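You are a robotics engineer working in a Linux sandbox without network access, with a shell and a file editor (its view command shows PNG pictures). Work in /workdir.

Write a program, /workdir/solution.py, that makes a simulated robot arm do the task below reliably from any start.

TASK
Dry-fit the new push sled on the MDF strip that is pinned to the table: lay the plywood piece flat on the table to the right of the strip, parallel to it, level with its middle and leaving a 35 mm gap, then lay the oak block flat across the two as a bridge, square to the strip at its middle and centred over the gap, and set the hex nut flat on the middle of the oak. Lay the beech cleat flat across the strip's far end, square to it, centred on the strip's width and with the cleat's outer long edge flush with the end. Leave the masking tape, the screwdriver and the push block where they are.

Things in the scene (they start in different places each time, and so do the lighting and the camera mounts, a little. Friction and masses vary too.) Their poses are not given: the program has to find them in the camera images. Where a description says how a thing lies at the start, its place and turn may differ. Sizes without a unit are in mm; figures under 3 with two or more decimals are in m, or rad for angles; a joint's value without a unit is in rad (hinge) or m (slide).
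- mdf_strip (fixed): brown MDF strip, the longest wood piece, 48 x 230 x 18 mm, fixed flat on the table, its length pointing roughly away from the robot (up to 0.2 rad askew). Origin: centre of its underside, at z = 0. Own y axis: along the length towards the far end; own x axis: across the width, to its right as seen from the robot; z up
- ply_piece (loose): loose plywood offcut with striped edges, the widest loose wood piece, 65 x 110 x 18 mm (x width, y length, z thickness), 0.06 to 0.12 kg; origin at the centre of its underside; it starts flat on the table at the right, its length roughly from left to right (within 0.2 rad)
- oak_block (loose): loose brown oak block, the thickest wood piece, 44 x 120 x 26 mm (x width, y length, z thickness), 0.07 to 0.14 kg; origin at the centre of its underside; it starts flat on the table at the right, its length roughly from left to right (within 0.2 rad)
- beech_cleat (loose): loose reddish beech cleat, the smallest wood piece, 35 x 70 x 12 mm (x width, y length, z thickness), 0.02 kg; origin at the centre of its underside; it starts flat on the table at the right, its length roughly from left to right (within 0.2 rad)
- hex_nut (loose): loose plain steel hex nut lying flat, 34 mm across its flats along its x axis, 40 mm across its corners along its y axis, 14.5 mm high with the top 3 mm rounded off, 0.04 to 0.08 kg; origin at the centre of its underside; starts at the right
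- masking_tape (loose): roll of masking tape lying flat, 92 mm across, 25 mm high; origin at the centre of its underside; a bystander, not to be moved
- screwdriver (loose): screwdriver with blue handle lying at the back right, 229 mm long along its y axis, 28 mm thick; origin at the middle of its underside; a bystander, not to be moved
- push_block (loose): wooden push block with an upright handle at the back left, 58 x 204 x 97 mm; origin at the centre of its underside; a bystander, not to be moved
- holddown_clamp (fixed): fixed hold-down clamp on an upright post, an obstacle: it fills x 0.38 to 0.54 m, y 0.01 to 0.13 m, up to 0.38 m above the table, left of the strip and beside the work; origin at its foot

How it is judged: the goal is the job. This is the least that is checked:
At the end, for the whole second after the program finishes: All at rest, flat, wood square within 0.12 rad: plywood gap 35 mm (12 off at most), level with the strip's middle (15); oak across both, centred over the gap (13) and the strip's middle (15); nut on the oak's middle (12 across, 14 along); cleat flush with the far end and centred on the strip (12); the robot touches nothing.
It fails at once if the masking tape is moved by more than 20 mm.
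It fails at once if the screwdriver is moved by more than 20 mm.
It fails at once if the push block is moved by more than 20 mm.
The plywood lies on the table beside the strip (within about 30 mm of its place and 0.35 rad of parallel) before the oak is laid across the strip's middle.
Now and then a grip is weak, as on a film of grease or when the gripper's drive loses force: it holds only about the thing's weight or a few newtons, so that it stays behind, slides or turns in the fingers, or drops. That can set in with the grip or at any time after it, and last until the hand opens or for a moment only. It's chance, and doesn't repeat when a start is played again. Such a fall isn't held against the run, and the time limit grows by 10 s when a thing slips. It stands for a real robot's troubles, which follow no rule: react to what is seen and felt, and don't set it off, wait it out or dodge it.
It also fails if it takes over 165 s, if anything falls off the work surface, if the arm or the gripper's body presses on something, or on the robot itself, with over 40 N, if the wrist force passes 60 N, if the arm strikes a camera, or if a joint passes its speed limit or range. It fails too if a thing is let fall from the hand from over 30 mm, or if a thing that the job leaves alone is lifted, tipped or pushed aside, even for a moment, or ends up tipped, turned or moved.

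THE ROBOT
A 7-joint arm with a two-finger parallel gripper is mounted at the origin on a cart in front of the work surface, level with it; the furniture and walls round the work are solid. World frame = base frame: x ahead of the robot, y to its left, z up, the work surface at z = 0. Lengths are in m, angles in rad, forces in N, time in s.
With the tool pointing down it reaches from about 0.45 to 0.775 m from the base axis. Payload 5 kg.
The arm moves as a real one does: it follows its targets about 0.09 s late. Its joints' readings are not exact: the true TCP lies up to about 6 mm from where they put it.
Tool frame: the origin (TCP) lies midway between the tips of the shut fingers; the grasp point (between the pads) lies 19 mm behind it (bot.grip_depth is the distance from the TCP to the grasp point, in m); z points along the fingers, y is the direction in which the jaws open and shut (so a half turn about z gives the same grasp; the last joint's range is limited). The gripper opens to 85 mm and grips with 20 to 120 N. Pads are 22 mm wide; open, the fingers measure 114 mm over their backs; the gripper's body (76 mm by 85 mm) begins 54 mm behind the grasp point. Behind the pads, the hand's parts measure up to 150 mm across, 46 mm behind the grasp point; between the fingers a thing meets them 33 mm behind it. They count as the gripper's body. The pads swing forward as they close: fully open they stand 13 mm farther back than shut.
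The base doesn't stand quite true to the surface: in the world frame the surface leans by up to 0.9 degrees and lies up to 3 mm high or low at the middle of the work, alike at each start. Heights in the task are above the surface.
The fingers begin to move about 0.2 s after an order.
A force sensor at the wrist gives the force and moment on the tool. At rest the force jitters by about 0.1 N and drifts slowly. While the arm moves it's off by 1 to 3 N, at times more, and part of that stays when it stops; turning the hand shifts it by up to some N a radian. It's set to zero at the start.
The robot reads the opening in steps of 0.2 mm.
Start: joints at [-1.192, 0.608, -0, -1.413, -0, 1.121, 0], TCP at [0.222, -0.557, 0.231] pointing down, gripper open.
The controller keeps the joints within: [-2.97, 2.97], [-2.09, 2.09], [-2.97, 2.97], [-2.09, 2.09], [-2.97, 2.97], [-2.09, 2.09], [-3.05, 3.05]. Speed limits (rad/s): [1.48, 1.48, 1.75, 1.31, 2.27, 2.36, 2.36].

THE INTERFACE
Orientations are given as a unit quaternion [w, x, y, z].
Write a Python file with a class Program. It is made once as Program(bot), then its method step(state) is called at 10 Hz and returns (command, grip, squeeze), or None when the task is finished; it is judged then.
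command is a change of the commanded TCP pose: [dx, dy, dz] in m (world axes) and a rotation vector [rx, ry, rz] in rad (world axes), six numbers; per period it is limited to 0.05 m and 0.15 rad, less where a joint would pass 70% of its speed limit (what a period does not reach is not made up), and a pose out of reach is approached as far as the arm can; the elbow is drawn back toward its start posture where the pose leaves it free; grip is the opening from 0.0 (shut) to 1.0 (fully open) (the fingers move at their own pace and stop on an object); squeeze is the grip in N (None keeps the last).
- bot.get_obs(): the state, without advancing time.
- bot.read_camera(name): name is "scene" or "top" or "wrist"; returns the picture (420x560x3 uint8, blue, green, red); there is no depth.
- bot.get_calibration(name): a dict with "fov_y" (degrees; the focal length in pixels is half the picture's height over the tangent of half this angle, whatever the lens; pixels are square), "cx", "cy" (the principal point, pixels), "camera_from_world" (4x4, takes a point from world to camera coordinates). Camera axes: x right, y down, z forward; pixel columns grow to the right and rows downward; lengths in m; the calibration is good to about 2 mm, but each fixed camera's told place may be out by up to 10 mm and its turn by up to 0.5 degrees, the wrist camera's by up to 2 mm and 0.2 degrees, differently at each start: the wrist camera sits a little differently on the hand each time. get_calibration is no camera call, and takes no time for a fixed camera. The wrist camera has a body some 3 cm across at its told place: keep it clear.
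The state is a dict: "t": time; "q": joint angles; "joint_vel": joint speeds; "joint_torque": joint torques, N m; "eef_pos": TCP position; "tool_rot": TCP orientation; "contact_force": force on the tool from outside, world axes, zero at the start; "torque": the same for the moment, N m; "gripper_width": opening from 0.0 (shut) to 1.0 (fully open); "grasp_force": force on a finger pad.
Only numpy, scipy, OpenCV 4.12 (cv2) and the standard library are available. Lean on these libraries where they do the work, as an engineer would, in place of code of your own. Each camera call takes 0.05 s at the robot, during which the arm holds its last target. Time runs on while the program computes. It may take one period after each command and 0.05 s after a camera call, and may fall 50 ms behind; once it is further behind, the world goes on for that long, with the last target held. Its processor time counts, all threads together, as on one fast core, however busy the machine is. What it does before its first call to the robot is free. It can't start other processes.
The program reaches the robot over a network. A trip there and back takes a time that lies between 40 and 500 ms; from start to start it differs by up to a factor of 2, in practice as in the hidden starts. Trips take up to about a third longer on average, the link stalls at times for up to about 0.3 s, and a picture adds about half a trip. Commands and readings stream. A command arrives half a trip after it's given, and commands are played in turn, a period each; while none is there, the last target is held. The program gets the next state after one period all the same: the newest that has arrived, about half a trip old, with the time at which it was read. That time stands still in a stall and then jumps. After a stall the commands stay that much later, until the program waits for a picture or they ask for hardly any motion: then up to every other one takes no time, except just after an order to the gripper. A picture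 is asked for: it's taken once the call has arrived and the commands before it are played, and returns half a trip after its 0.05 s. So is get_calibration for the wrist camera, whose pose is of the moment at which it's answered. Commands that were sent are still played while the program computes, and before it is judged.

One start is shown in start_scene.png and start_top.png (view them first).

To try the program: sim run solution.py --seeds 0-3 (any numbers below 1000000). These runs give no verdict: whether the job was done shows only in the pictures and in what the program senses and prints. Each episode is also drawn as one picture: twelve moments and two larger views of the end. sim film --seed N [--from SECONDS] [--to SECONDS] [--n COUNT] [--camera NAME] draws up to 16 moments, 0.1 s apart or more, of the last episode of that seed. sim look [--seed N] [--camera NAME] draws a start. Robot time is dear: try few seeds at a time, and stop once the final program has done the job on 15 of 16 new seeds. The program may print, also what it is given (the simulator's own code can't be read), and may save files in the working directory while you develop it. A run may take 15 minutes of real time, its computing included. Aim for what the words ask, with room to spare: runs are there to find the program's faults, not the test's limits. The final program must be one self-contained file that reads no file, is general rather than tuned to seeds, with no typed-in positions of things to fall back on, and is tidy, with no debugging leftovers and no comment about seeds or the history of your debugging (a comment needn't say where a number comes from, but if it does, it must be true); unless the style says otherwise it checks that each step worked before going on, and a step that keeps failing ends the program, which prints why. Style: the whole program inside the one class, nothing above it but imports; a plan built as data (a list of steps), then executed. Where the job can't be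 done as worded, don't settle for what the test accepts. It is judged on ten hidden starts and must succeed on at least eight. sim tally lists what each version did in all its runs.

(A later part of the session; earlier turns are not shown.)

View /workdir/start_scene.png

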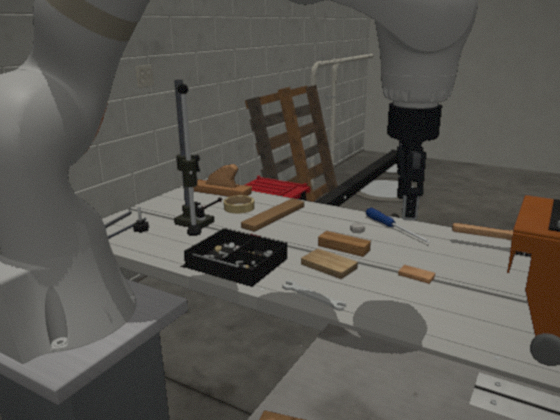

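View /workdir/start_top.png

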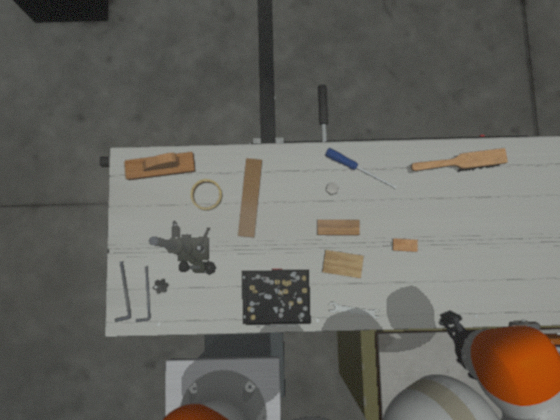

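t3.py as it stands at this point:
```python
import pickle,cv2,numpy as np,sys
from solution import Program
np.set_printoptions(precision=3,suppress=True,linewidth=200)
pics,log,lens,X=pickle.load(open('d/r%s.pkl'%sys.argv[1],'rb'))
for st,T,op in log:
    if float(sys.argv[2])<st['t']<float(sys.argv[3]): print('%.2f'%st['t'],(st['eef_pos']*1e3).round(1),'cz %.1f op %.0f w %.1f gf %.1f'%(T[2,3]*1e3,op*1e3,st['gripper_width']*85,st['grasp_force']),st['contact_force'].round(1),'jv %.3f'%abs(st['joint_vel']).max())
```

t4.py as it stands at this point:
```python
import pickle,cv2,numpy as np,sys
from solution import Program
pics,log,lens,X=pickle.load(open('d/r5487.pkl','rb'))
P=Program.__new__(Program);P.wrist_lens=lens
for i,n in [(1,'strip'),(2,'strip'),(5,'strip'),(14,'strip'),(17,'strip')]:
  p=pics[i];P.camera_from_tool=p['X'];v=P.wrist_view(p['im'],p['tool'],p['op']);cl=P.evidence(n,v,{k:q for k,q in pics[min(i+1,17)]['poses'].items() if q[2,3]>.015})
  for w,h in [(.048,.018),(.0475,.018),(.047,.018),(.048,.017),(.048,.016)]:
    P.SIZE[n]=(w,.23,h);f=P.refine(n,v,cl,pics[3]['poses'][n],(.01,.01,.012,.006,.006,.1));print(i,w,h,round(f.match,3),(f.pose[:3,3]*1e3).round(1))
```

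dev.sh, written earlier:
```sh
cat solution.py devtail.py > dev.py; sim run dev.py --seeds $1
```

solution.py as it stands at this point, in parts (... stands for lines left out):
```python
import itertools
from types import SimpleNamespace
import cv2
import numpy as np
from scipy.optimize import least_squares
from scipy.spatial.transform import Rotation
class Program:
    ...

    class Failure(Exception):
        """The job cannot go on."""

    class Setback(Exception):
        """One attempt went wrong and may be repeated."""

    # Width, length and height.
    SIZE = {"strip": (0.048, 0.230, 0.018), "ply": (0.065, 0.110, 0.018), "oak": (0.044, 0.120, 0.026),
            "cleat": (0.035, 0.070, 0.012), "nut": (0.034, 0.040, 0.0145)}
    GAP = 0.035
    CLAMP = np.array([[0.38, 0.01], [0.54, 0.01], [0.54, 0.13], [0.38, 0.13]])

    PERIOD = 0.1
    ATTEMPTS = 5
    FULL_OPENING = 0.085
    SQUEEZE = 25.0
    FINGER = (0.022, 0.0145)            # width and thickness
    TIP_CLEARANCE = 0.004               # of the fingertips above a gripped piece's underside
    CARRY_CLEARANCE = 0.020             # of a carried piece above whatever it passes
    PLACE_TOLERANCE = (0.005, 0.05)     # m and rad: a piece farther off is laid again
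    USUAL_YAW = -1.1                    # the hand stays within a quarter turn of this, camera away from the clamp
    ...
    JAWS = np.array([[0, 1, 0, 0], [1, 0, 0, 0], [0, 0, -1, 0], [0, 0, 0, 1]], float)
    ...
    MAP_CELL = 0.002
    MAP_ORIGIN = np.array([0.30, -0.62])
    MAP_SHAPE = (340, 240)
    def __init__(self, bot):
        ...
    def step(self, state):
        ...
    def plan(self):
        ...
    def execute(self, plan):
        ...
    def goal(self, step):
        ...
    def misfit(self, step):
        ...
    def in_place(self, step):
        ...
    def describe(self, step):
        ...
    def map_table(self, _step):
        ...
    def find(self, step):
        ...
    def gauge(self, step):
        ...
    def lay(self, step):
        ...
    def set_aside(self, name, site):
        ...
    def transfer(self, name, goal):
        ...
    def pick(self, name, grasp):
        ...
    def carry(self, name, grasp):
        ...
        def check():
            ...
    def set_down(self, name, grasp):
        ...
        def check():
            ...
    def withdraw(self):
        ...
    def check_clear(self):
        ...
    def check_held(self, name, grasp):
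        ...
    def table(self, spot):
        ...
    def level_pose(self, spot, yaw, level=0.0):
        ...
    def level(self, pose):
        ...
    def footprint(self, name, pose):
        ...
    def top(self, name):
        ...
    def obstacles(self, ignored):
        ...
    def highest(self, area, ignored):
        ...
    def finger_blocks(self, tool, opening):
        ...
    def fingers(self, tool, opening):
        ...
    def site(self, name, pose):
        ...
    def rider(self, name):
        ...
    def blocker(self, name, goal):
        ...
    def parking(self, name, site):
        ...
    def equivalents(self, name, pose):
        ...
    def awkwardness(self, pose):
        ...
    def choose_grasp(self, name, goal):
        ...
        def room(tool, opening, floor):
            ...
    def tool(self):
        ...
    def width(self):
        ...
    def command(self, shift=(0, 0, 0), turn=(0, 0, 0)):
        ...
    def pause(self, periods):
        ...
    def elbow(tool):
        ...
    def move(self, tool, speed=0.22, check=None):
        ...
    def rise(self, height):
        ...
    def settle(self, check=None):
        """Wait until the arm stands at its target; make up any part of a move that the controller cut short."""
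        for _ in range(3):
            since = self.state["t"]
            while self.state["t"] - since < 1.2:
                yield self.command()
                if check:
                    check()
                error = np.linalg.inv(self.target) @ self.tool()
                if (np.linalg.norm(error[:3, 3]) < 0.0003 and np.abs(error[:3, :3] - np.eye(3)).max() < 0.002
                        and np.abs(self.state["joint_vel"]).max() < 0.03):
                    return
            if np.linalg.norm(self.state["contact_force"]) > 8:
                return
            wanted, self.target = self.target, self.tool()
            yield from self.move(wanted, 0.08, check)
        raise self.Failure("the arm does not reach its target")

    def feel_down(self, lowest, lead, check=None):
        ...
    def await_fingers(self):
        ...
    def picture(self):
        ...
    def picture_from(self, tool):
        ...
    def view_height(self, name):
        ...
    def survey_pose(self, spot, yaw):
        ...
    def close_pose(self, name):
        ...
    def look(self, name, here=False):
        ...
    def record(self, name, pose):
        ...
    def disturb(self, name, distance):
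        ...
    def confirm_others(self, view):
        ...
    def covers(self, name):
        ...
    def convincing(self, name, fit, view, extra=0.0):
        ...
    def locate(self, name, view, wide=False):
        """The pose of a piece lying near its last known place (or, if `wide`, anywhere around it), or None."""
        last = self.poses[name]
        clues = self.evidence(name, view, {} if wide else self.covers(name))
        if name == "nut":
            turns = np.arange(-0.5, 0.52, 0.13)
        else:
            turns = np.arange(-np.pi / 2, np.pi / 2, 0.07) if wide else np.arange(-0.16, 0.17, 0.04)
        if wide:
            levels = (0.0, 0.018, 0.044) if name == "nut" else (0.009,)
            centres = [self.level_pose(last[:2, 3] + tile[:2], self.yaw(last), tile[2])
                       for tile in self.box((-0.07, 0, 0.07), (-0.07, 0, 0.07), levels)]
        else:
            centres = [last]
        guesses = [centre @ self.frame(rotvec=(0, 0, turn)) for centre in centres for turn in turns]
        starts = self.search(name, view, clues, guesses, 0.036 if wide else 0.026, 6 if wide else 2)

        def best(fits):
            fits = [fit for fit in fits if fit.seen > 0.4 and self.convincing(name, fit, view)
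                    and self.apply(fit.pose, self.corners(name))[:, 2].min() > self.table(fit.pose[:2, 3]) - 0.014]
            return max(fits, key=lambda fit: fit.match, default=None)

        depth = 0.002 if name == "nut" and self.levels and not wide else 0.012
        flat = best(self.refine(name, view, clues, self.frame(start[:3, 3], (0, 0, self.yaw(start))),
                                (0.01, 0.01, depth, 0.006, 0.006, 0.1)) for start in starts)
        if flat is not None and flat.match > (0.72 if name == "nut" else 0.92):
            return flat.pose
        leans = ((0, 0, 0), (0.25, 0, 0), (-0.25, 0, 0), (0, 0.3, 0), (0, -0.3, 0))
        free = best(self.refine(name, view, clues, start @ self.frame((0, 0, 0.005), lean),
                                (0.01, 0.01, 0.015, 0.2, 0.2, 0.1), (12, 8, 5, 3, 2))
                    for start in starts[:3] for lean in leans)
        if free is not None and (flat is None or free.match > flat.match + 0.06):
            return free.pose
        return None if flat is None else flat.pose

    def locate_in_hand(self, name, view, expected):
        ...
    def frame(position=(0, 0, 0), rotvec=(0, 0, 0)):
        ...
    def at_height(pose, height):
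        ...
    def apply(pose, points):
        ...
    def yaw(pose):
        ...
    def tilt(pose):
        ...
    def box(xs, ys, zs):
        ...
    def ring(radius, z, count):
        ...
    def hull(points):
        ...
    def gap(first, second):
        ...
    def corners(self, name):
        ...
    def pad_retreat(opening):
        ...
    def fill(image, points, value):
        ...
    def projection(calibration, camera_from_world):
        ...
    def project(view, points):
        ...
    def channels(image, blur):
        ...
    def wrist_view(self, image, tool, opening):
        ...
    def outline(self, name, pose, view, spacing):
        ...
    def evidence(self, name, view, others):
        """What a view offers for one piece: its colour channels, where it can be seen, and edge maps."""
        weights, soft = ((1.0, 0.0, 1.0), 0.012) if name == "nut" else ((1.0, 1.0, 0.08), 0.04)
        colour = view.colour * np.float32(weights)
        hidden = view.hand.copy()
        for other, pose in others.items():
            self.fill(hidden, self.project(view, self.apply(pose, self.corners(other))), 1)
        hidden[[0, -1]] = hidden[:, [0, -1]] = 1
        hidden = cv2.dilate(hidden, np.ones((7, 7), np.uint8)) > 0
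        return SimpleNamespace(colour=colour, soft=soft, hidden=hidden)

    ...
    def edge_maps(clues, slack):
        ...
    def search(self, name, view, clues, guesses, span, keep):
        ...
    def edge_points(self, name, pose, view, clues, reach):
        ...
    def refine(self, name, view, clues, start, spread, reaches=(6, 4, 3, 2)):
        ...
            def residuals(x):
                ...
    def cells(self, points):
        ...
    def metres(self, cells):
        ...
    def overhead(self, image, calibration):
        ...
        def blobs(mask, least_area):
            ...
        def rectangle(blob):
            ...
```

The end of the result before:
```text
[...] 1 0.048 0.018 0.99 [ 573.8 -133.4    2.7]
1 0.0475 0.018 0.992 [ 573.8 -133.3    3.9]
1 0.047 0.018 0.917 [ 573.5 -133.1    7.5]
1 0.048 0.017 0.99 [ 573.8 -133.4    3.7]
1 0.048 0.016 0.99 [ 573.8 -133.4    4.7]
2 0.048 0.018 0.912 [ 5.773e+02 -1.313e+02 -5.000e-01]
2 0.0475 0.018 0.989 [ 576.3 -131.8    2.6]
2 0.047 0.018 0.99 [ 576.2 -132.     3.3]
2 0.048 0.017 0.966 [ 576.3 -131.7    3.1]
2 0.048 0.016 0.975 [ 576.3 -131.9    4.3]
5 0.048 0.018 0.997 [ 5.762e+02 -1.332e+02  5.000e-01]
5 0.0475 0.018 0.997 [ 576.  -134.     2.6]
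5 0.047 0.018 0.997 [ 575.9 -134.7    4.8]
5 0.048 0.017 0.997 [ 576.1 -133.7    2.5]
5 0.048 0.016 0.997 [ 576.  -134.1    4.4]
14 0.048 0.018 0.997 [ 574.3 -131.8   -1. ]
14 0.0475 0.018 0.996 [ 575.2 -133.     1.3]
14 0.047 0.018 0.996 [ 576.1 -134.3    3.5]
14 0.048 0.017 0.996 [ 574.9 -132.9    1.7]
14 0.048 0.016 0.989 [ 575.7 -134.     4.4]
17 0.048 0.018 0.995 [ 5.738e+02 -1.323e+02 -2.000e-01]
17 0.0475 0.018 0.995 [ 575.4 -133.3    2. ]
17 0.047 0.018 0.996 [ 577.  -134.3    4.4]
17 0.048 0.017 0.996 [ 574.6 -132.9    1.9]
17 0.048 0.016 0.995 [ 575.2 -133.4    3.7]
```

```bash
cd /workdir; python3 - <<'E'
s=open('solution.py').read()
s=s.replace("""                if (np.linalg.norm(error[:3, 3]) < 0.0003 and np.abs(error[:3, :3] - np.eye(3)).max() < 0.002
                        and np.abs(self.state["joint_vel"]).max() < 0.03):
""","""                if np.linalg.norm(error[:3, 3]) < 0.0003 and np.abs(error[:3, :3] - np.eye(3)).max() < 0.002:
""")
s=s.replace("""    # Width, length and height.
    SIZE = {"strip": (0.048,""","""    # Width, length and height. In the wrist pictures the strip measures a little under its nominal 48 mm.
    SIZE = {"strip": (0.0476,""")
s=s.replace("""flat.match > (0.72 if name == "nut" else 0.92):""","""(name == "strip" or flat.match > (0.72 if name == "nut" else 0.90)):""")
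open('solution.py','w').write(s)
E
sh dev.sh 27,30,20,4
```

```text
seed 27: ran (80.63 s, 1.68 s of it while the program computed)
  peaks (forces smoothed over 0.04 s; joint_speed as a share of its limit): {'wrist_N': 13.97, 'joint_speed': 0.5}
  printed:
    id 5487
      3.7 #0 locate nut [ 676.3 -239.3    4. ] yaw 0.289 tilt 0.001 lvl 4.0 m 0.86 seen 1.00 cpu 0.07
      6.3 #1 locate strip [ 597.5 -131.9    2.6] yaw -1.629 tilt 0.000 lvl 2.6 m 1.00 seen 0.90 cpu 0.05
      9.0 #2 locate strip [ 596.3 -129.8    0.9] yaw -1.631 tilt 0.004 lvl -1.7 m 0.98 seen 1.00 cpu 0.05
      11.5 #3 locate cleat [ 459.2 -461.3    2.9] yaw 0.201 tilt 0.002 lvl 1.1 m 0.99 seen 1.00 cpu 0.04
      grasp cleat [0. 0. 3.] open 50 spare 7.0 
      17.0 #4 in hand [-1.3  1.7  2. ] [-0.016 -0.    -0.   ] m 0.88 seen 0.58 w 34.1 gf 25.4
      feel True down 4.7 in 3.8 s F 5.7
      23.5 #5 locate cleat [ 694.7 -136.1   22.5] yaw 3.094 tilt 0.096 lvl 20.7 m 0.88 seen 1.00 cpu 0.20
    23.5 s, lay cleat: cleat 0.6 mm and 0.013 rad off
      25.5 #6 locate cleat [ 694.8 -136.2   23.2] yaw 3.095 tilt 0.100 lvl 21.4 m 0.87 seen 1.00 cpu 0.19
      grasp cleat [0. 0. 3.] open 50 spare 7.0 TIGHT
      feel False down 15.2 in 5.3 s F 0.4
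      34.1 #7 in hand [-1.2 -1.6 -3.7] [-0.106  0.004  0.004] m 0.97 seen 0.58 w 34.1 gf 25.2
      feel True down 4.1 in 2.8 s F 8.5
      39.5 #8 locate cleat [ 694.9 -136.2   19.1] yaw 3.081 tilt 0.001 lvl 17.3 m 0.83 seen 1.00 cpu 0.20
      41.8 #9 locate ply [ 536.  -319.1    2.6] yaw -0.159 tilt 0.003 lvl 0.2 m 0.99 seen 1.00 cpu 0.07
      grasp ply [ 0.   0.  -2.4] open 80 spare 7.0 
      47.6 #10 in hand [-1.3  0.1  0.7] [ 0.003 -0.001  0.001] m 0.99 seen 0.45 w 64.5 gf 13.8
      feel True down 5.0 in 3.2 s F 6.2
      53.8 #11 locate ply [ 592.  -221.4    2.2] yaw -1.631 tilt 0.002 lvl 0.1 m 0.99 seen 1.00 cpu 0.06
      56.5 #12 locate oak [ 445.6 -325.4    2.3] yaw -0.102 tilt 0.000 lvl -0.3 m 0.99 seen 1.00 cpu 0.07
      grasp oak [0.  0.  1.9] open 59 spare 7.0 
      61.6 #13 in hand [-1.2  0.6  0.7] [ 0.008 -0.     0.001] m 0.98 seen 0.40 w 43.5 gf 25.7
      feel True down 4.3 in 2.7 s F 5.4
      67.0 #14 locate oak [ 594.8 -171.6   19.8] yaw 3.080 tilt 0.001 lvl 17.8 m 0.99 seen 1.00 cpu 0.06
      68.8 #15 locate nut [ 677.7 -239.2    3.2] yaw 0.289 tilt 0.002 lvl 1.1 m 0.82 seen 1.00 cpu 0.07
      grasp nut [0.  0.  3.1] open 49 spare 7.0 
      74.1 #16 in hand [-1.2 -1.2  0.4] [ 0.004 -0.     0.004] m 0.89 seen 0.57 w 33.5 gf 25.2
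      feel True down 3.2 in 2.2 s F 5.6
      79.0 #17 locate nut [ 594.7 -171.7   46.8] yaw -1.804 tilt 0.001 lvl 44.8 m 0.83 seen 1.00 cpu 0.08
    done at 79.0 s: cleat 0.4 mm and 0.000 rad off; ply 0.7 mm and 0.001 rad off; oak 2.2 mm and 0.000 rad off; nut 1.7 mm and 0.000 rad off
seed 30: ran (60.48 s, 1.18 s of it while the program computed)
  peaks (forces smoothed over 0.04 s; joint_speed as a share of its limit): {'wrist_N': 17.13, 'joint_speed': 0.47}
  printed:
    id 5487
      3.3 #0 locate nut [ 654.1 -268.5    0.3] yaw -0.005 tilt 0.003 lvl 0.3 m 0.83 seen 1.00 cpu 0.08
      5.9 #1 locate strip [597.3 -71.5   1.3] yaw -1.479 tilt 0.002 lvl 1.3 m 1.00 seen 1.00 cpu 0.05
      8.3 #2 locate strip [599.6 -70.4   0.4] yaw -1.481 tilt 0.001 lvl -0.9 m 0.97 seen 1.00 cpu 0.05
      10.9 #3 locate cleat [ 497.  -517.4    3.6] yaw -0.048 tilt 0.002 lvl 2.8 m 0.99 seen 1.00 cpu 0.04
      grasp cleat [0. 0. 3.] open 50 spare 7.0 
      16.5 #4 in hand [-0.1  0.4  0.5] [-0.006 -0.001  0.001] m 0.93 seen 0.54 w 34.1 gf 26.0
      feel True down 3.9 in 2.5 s F 6.6
      21.7 #5 locate cleat [695.9 -63.2  18.4] yaw -3.052 tilt 0.001 lvl 17.6 m 0.95 seen 1.00 cpu 0.07
      23.8 #6 locate ply [ 565.3 -277.8    2.2] yaw -0.053 tilt 0.003 lvl 0.2 m 0.99 seen 1.00 cpu 0.06
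      grasp ply [ 0.   0.  -2.4] open 80 spare 7.0 
      29.4 #7 in hand [-0.1 -0.   0.6] [ 0.003 -0.001 -0.   ] m 0.99 seen 0.44 w 64.1 gf 27.9
      feel True down 3.6 in 2.1 s F 10.1
      34.2 #8 locate ply [ 606.9 -162.6    1.7] yaw -1.481 tilt 0.002 lvl 0.3 m 0.99 seen 1.00 cpu 0.08
      36.7 #9 locate oak [ 424.2 -382.2    2.5] yaw 0.124 tilt 0.001 lvl -0.4 m 0.99 seen 1.00 cpu 0.07
      grasp oak [0.  0.  1.9] open 59 spare 7.0 
      41.9 #10 in hand [-0.   0.6  0.9] [0.01 0.   0.  ] m 0.98 seen 0.38 w 43.5 gf 25.6
      feel True down 4.1 in 2.3 s F 5.3
      46.9 #11 locate oak [ 602.6 -113.5   19.4] yaw -3.053 tilt 0.000 lvl 18.1 m 0.99 seen 1.00 cpu 0.07
      48.8 #12 locate nut [ 652.8 -270.8    0.8] yaw 0.003 tilt 0.002 lvl -1.2 m 0.85 seen 1.00 cpu 0.08
      grasp nut [0.  0.  3.1] open 49 spare 7.0 
      53.4 #13 in hand [-0.   0.7  2.6] [ 0.006  0.    -0.001] m 0.93 seen 0.55 w 33.5 gf 25.0
      feel True down 5.0 in 2.9 s F 9.7
      58.9 #14 locate nut [ 602.4 -113.8   46. ] yaw 3.137 tilt 0.002 lvl 44.8 m 0.85 seen 1.00 cpu 0.09
    done at 58.9 s: cleat 0.3 mm and 0.000 rad off; ply 0.4 mm and 0.001 rad off; oak 0.4 mm and 0.001 rad off; nut 0.3 mm and 0.000 rad off
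seed 20: ran (72.73 s, 1.33 s of it while the program computed)
  peaks (forces smoothed over 0.04 s; joint_speed as a share of its limit): {'wrist_N': 18.45, 'joint_speed': 0.47}
  printed:
    id 5487
      3.6 #0 locate nut [ 614.9 -245.5    2.4] yaw 0.096 tilt 0.001 lvl 2.4 m 0.82 seen 1.00 cpu 0.08
      6.3 #1 locate strip [541.8 -75.3   3.6] yaw -1.567 tilt 0.001 lvl 3.6 m 0.99 seen 0.89 cpu 0.05
      9.0 #2 locate strip [543.6 -74.    2.5] yaw -1.567 tilt 0.001 lvl -1.1 m 0.98 seen 1.00 cpu 0.06
      11.6 #3 locate cleat [ 524.4 -468.3    5.1] yaw -0.156 tilt 0.002 lvl 2.0 m 0.99 seen 1.00 cpu 0.04
      grasp cleat [0. 0. 3.] open 50 spare 7.0 
    14.5 s, lay cleat: the cleat slipped from the fingers
      17.5 #4 locate cleat [ 524.5 -468.4    5. ] yaw 2.986 tilt 0.002 lvl 0.1 m 0.99 seen 1.00 cpu 0.06
      grasp cleat [0. 0. 3.] open 50 spare 7.0 
      23.2 #5 in hand [-0.7  2.1  1.3] [-0.057  0.006 -0.005] m 0.86 seen 0.56 w 34.1 gf 25.5
      feel True down 3.4 in 2.6 s F 5.2
      28.7 #6 locate cleat [640.4 -73.3  20.6] yaw -3.132 tilt 0.001 lvl 17.5 m 0.90 seen 1.00 cpu 0.18
      31.3 #7 locate ply [ 460.2 -353.9    4.7] yaw -0.110 tilt 0.001 lvl 0.2 m 0.99 seen 1.00 cpu 0.08
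      grasp ply [ 0.   0.  -2.4] open 80 spare 7.0 
      37.4 #8 in hand [-0.5  0.4  0.3] [-0.    -0.001  0.001] m 0.98 seen 0.45 w 64.1 gf 27.8
      feel True down 3.8 in 2.8 s F 10.9
      43.2 #9 locate ply [ 543.1 -166.5    3.6] yaw -1.567 tilt 0.002 lvl 0.0 m 0.99 seen 1.00 cpu 0.07
      45.7 #10 locate oak [ 596.4 -358.2    4.5] yaw 0.137 tilt 0.002 lvl 0.1 m 0.99 seen 1.00 cpu 0.07
      grasp oak [0.  0.  1.9] open 59 spare 7.0 
      50.9 #11 in hand [-0.4  0.8  0.3] [0.005 0.    0.   ] m 0.98 seen 0.39 w 43.3 gf 25.6
      feel True down 4.3 in 3.1 s F 14.2
      57.0 #12 locate oak [ 543.3 -116.7   21.2] yaw -3.139 tilt 0.001 lvl 17.9 m 0.99 seen 1.00 cpu 0.06
      58.8 #13 locate nut [ 614.7 -246.9    2.2] yaw 0.105 tilt 0.001 lvl -1.8 m 0.83 seen 1.00 cpu 0.07
      grasp nut [0.  0.  3.1] open 49 spare 7.0 
      63.7 #14 in hand [-0.3  0.9  2.9] [-0.     0.001  0.   ] m 0.87 seen 0.56 w 33.7 gf 14.6
      feel True down 7.2 in 4.8 s F 7.7
      71.1 #15 locate nut [ 543.  -116.7   47.8] yaw -3.037 tilt 0.001 lvl 44.5 m 0.87 seen 1.00 cpu 0.06
    done at 71.1 s: cleat 2.0 mm and 0.006 rad off; ply 1.4 mm and 0.000 rad off; oak 0.2 mm and 0.001 rad off; nut 0.3 mm and 0.000 rad off
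seed 4: ran (56.08 s, 1.58 s of it while the program computed)
  peaks (forces smoothed over 0.04 s; joint_speed as a share of its limit): {'wrist_N': 17.06, 'joint_speed': 0.47}
  printed:
    id 5487
      3.2 #0 locate nut [ 630.7 -255.9    3.1] yaw 0.030 tilt 0.001 lvl 3.1 m 0.87 seen 1.00 cpu 0.08
      6.0 #1 locate strip [594.9 -15.1  -3.3] yaw -1.516 tilt 0.002 lvl -3.3 m 0.95 seen 0.91 cpu 0.06
      8.5 #2 locate strip [594.  -12.8  -5.3] yaw -1.518 tilt 0.000 lvl -2.0 m 0.98 seen 0.83 cpu 0.06
      10.9 #3 locate cleat [ 538.  -473.6    2.4] yaw -0.084 tilt 0.001 lvl 6.7 m 0.99 seen 1.00 cpu 0.04
      grasp cleat [0. 0. 3.] open 50 spare 7.0 
      16.6 #4 in hand [-2.2 -0.3  0.4] [-0.     0.001  0.004] m 0.83 seen 0.60 w 34.7 gf 4.4
      feel True down -0.0 in 0.6 s F 11.3
      19.8 #5 locate cleat [693.1 -10.7  23.4] yaw -3.082 tilt 0.120 lvl 27.7 m 0.84 seen 1.00 cpu 0.20
    19.8 s, lay cleat: cleat 2.3 mm and 0.007 rad off
      21.5 #6 locate cleat [692.6  -8.5  17.1] yaw -3.090 tilt 0.001 lvl 21.4 m 0.78 seen 1.00 cpu 0.18
      24.2 #7 locate ply [ 449.5 -399.3    2.5] yaw -0.109 tilt 0.002 lvl 1.2 m 0.99 seen 1.00 cpu 0.06
      grasp ply [ 0.   0.  -2.4] open 80 spare 7.0 
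      29.8 #8 in hand [-2.3  0.3  0.5] [ 0.002 -0.001  0.002] m 0.99 seen 0.45 w 64.5 gf 12.5
      feel True down 0.7 in 0.8 s F 9.9
      33.4 #9 locate ply [ 599.6 -104.5    0.7] yaw -1.518 tilt 0.002 lvl 3.7 m 0.99 seen 1.00 cpu 0.06
      36.0 #10 locate oak [ 565.5 -345.2    1.7] yaw 0.034 tilt 0.002 lvl 0.5 m 0.98 seen 1.00 cpu 0.07
      grasp oak [0.  0.  1.9] open 59 spare 7.0 
      41.1 #11 in hand [-2.2  0.6  0.6] [ 0.007 -0.001  0.004] m 0.98 seen 0.41 w 43.5 gf 26.2
      feel True down 1.4 in 1.1 s F 12.7
      44.9 #12 locate oak [597.4 -54.7  18.3] yaw -3.090 tilt 0.001 lvl 20.8 m 0.99 seen 1.00 cpu 0.08
      46.8 #13 locate nut [ 632.1 -256.6    3.2] yaw 0.031 tilt 0.001 lvl 2.9 m 0.84 seen 1.00 cpu 0.08
      grasp nut [0.  0.  3.1] open 49 spare 7.0 
      51.5 #14 in hand [-2.2 -0.4 -0.5] [ 0.008 -0.001  0.008] m 0.91 seen 0.56 w 33.3 gf 25.6
      feel True down -0.0 in 0.6 s F 16.9
      54.5 #15 locate nut [597.2 -54.7  44.7] yaw -3.108 tilt 0.002 lvl 47.3 m 0.85 seen 1.00 cpu 0.08
    done at 54.5 s: cleat 0.3 mm and 0.001 rad off; ply 2.9 mm and 0.000 rad off; oak 0.3 mm and 0.001 rad off; nut 0.2 mm and 0.000 rad off
seed 4 drawn, picture: /workdir/pics/film_7_4.png
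seed 20 drawn, picture: /workdir/pics/film_7_20.png
seed 27 drawn, picture: /workdir/pics/film_7_27.png
seed 30 drawn, picture: /workdir/pics/film_7_30.png
4 run
```

View /workdir/d/r5487.png

View /workdir/pics/film_7_4.png

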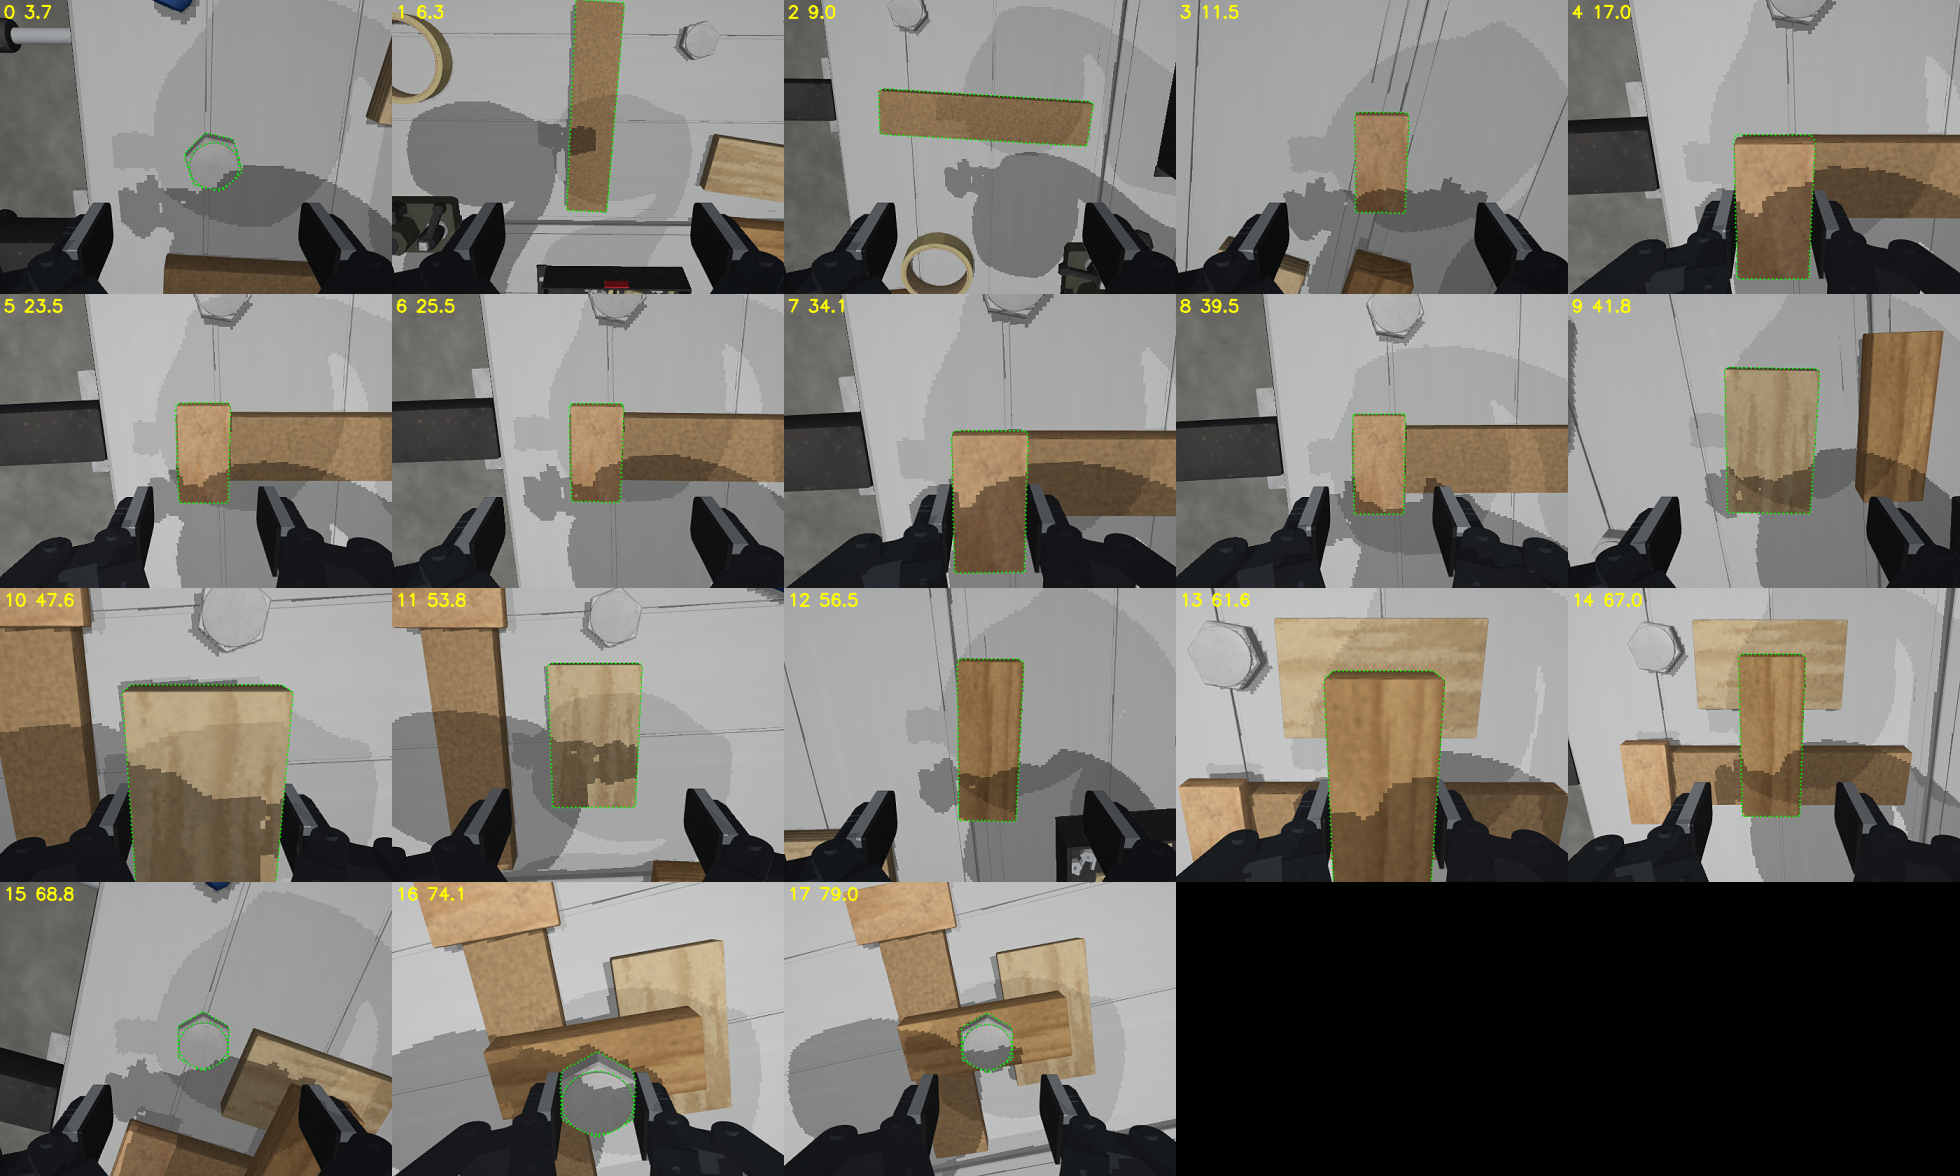

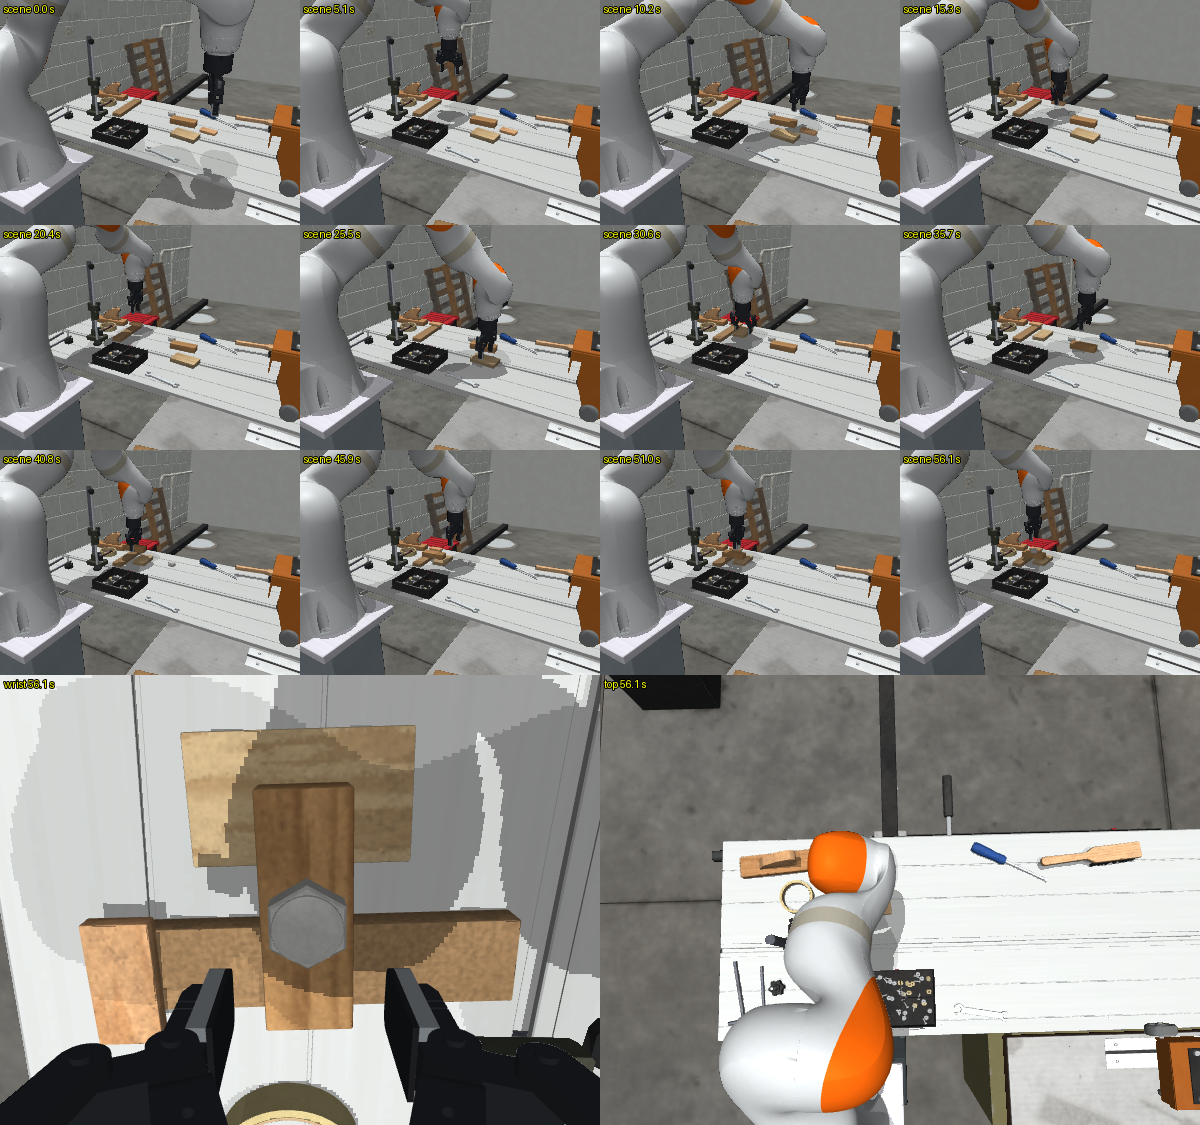

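```bash
cd /workdir; cp d/r5487.pkl d/s27.pkl; python3 t3.py s27x 0 0 2>/dev/null; cp d/s27.pkl d/rs27.pkl; python3 t3.py s27 43 48 | awk 'NR%2==0'
cat > t4.py <<'E'
import pickle,cv2,numpy as np,sys,re
src=open('solution.py').read()
pics,log,lens,X=pickle.load(open('d/s27.pkl','rb'))
for w,soft in [(.08,.04),(.2,.04),(.3,.04),(.3,.03),(.5,.05)]:
  ns={};exec(src.replace('((1.0, 1.0, 0.08), 0.04)','((1.0, 1.0, %f), %f)'%(w,soft)),ns);Program=ns['Program']
  P=Program.__new__(Program);P.wrist_lens=lens;print(w,soft)
  for i,n in [(2,'strip'),(3,'cleat'),(5,'cleat'),(6,'cleat'),(8,'cleat'),(9,'ply'),(12,'oak'),(14,'oak')]:
    p=pics[i];P.camera_from_tool=p['X'];v=P.wrist_view(p['im'],p['tool'],p['op']);cl=P.evidence(n,v,{})
    g=p['poses'][n];g=P.search(n,v,cl,[P.frame(g[:3,3],(0,0,P.yaw(g)+t)) for t in (-.04,0,.04)],.026,1)[0]
    f=P.refine(n,v,cl,g,(.01,.01,.012,.006,.006,.1));h=P.refine(n,v,cl,g,(.01,.01,.012,.2,.2,.1));print('  ',i,n,round(f.match,3),(f.pose[:3,3]*1e3).round(1),round(P.yaw(f.pose),3),'free',round(h.match,3),round(P.tilt(h.pose),3))
o=[]
for i in (5,8):
  im=pics[i]['im'][140:330,230:360];c=P.channels(im,.7)
  o+=[im]+[cv2.cvtColor(np.clip(128+(c[...,k]-np.median(c[60:130,90:,k]))*600,0,255).astype(np.uint8),8) for k in (0,1)]
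cv2.imwrite('d/a.png',cv2.resize(np.hstack(o),None,fx=2.6,fy=2.6,interpolation=0))
E
python3 t4.py
```

View /workdir/d/a.png

```text
43.17 [ 536.1 -319.2   29.7] cz 8.8 op 80 w 80.0 gf 0.0 [-0.4 -0.2  0.5] jv 0.160
43.37 [ 536.  -319.1   10.7] cz 0.2 op 80 w 80.0 gf 0.0 [-0.1  0.2 -0.8] jv 0.140
43.57 [ 535.9 -319.1    0.7] cz 0.2 op 80 w 80.0 gf 0.0 [-0.   0.3 -0.8] jv 0.028
43.77 [ 536.  -319.1    0.2] cz 0.2 op 0 w 80.0 gf 0.0 [-0.  -0.  -0.4] jv 0.005
43.97 [ 536.  -319.1    0.2] cz 0.2 op 0 w 80.0 gf 0.0 [-0.  -0.  -0.2] jv 0.006
44.17 [ 536.1 -319.2    0.3] cz 0.2 op 0 w 64.1 gf 27.8 [-0.5 -0.   1.5] jv 0.007
44.37 [ 536.1 -319.2    0.3] cz 2.4 op 0 w 64.1 gf 28.1 [ 0.2 -0.1  3.8] jv 0.004
44.57 [ 535.9 -319.1    2.3] cz 18.1 op 0 w 64.1 gf 27.8 [-1.1  0.3 -2.5] jv 0.067
44.77 [ 535.9 -319.1   16.4] cz 37.5 op 0 w 64.1 gf 27.8 [-0.4  0.6 -0.7] jv 0.166
44.97 [ 536.  -319.2   35.6] cz 46.2 op 0 w 64.1 gf 27.8 [-0.7 -0.3 -0.3] jv 0.138
45.17 [ 536.1 -319.1   45.6] cz 46.2 op 0 w 64.5 gf 13.8 [-0.7  0.1 -0.2] jv 0.026
45.37 [ 537.1 -317.2   46.2] cz 46.2 op 0 w 64.5 gf 13.8 [-0.7 -0.5 -1. ] jv 0.248
45.57 [ 540.5 -311.2   46.2] cz 46.2 op 0 w 64.5 gf 13.8 [-0.2 -0.4 -0.4] jv 0.496
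45.77 [ 546.  -301.7   46.2] cz 46.2 op 0 w 64.5 gf 13.8 [-0.8 -0.5 -0.2] jv 0.704
45.97 [ 553.2 -289.3   46.1] cz 46.2 op 0 w 64.5 gf 13.8 [-0.9  0.3 -0.2] jv 0.856
46.17 [ 561.3 -275.2   46.1] cz 46.2 op 0 w 64.5 gf 13.8 [ 0.2  0.7 -0.7] jv 0.942
46.37 [ 569.7 -260.7   46.1] cz 46.2 op 0 w 64.5 gf 13.8 [0.2 0.8 0.6] jv 0.943
46.57 [ 577.6 -247.1   46.2] cz 46.2 op 0 w 64.5 gf 13.8 [-0.2  0.5 -0.2] jv 0.861
46.77 [ 584.3 -235.5   46.2] cz 46.2 op 0 w 64.5 gf 13.8 [-0.5  0.5 -1.1] jv 0.708
46.97 [ 589.2 -227.    46.2] cz 46.2 op 0 w 64.5 gf 13.8 [ 0.4  1.5 -0.1] jv 0.488
47.16 [ 591.8 -222.4   46.2] cz 46.2 op 0 w 64.5 gf 13.8 [-0.1  0.6 -1. ] jv 0.239
47.37 [ 592.4 -221.4   46.2] cz 46.2 op 0 w 64.5 gf 13.8 [-0.2  0.2 -0.5] jv 0.100
47.83 [ 592.3 -221.5   46.2] cz 46.2 op 0 w 64.5 gf 13.8 [-0.4  0.3 -1.1] jv 0.044
0.08 0.04
   2 strip 0.978 [ 596.3 -129.8    0.9] -1.631 free 0.989 0.048
   3 cleat 0.987 [ 459.2 -461.3    2.9] 0.201 free 0.992 0.026
   5 cleat 0.798 [ 694.8 -134.7   18.6] 3.087 free 0.876 0.092
   6 cleat 0.787 [ 694.8 -134.5   18.6] 3.088 free 0.866 0.095
   8 cleat 0.826 [ 694.9 -136.1   19.1] 3.081 free 0.884 0.1
   9 ply 0.991 [ 536.  -319.1    2.6] -0.159 free 0.993 0.01
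   12 oak 0.986 [ 445.6 -325.4    2.3] -0.102 free 0.985 0.002
   14 oak 0.986 [ 594.8 -171.6   19.8] 3.08 free 0.986 0.007
0.2 0.04
   2 strip 0.979 [ 596.3 -129.8    1. ] -1.631 free 0.989 0.046
   3 cleat 0.987 [ 459.2 -461.3    2.9] 0.201 free 0.992 0.025
   5 cleat 0.831 [ 694.7 -134.8   18.7] 3.086 free 0.911 0.092
   6 cleat 0.82 [ 694.8 -134.5   18.6] 3.088 free 0.897 0.091
   8 cleat 0.867 [ 695.  -136.1   19. ] 3.081 free 0.922 0.093
   9 ply 0.991 [ 536.  -319.1    2.6] -0.158 free 0.993 0.01
   12 oak 0.986 [ 445.6 -325.4    2.3] -0.102 free 0.986 0.002
   14 oak 0.986 [ 594.8 -171.6   19.8] 3.08 free 0.986 0.007
0.3 0.04
   2 strip 0.981 [ 596.3 -129.9    1. ] -1.631 free 0.99 0.043
   3 cleat 0.987 [ 459.2 -461.3    3. ] 0.201 free 0.992 0.025
   5 cleat 0.835 [ 694.7 -134.8   18.7] 3.086 free 0.914 0.092
   6 cleat 0.83 [ 694.8 -134.5   18.6] 3.088 free 0.905 0.089
   8 cleat 0.883 [ 695.  -136.1   19. ] 3.08 free 0.934 0.091
   9 ply 0.991 [ 536.  -319.2    2.7] -0.158 free 0.993 0.01
   12 oak 0.986 [ 445.6 -325.5    2.3] -0.102 free 0.986 0.001
   14 oak 0.987 [ 594.8 -171.6   19.8] 3.08 free 0.987 0.007
0.3 0.03
   2 strip 0.981 [ 596.3 -129.9    1. ] -1.631 free 0.99 0.043
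   3 cleat 0.987 [ 459.2 -461.3    3. ] 0.201 free 0.992 0.025
   5 cleat 0.835 [ 694.7 -134.7   18.6] 3.086 free 0.915 0.092
   6 cleat 0.834 [ 694.8 -134.5   18.6] 3.088 free 0.909 0.09
   8 cleat 0.889 [ 695.  -136.1   19. ] 3.08 free 0.937 0.091
   9 ply 0.991 [ 536.  -319.2    2.7] -0.158 free 0.993 0.01
   12 oak 0.986 [ 445.6 -325.5    2.3] -0.102 free 0.986 0.001
   14 oak 0.987 [ 594.8 -171.6   19.8] 3.08 free 0.987 0.007
0.5 0.05
   2 strip 0.985 [ 596.3 -129.9    1.2] -1.632 free 0.991 0.035
   3 cleat 0.987 [ 459.2 -461.3    3. ] 0.201 free 0.992 0.025
   5 cleat 0.832 [ 694.8 -134.8   18.7] 3.087 free 0.909 0.091
   6 cleat 0.833 [ 694.8 -134.6   18.7] 3.088 free 0.906 0.089
   8 cleat 0.886 [ 695.  -136.2   19.1] 3.08 free 0.935 0.088
   9 ply 0.991 [ 536.  -319.2    2.7] -0.158 free 0.993 0.009
   12 oak 0.987 [ 445.6 -325.5    2.4] -0.102 free 0.986 0.001
   14 oak 0.986 [ 594.8 -171.7   19.9] 3.08 free 0.986 0.008
```

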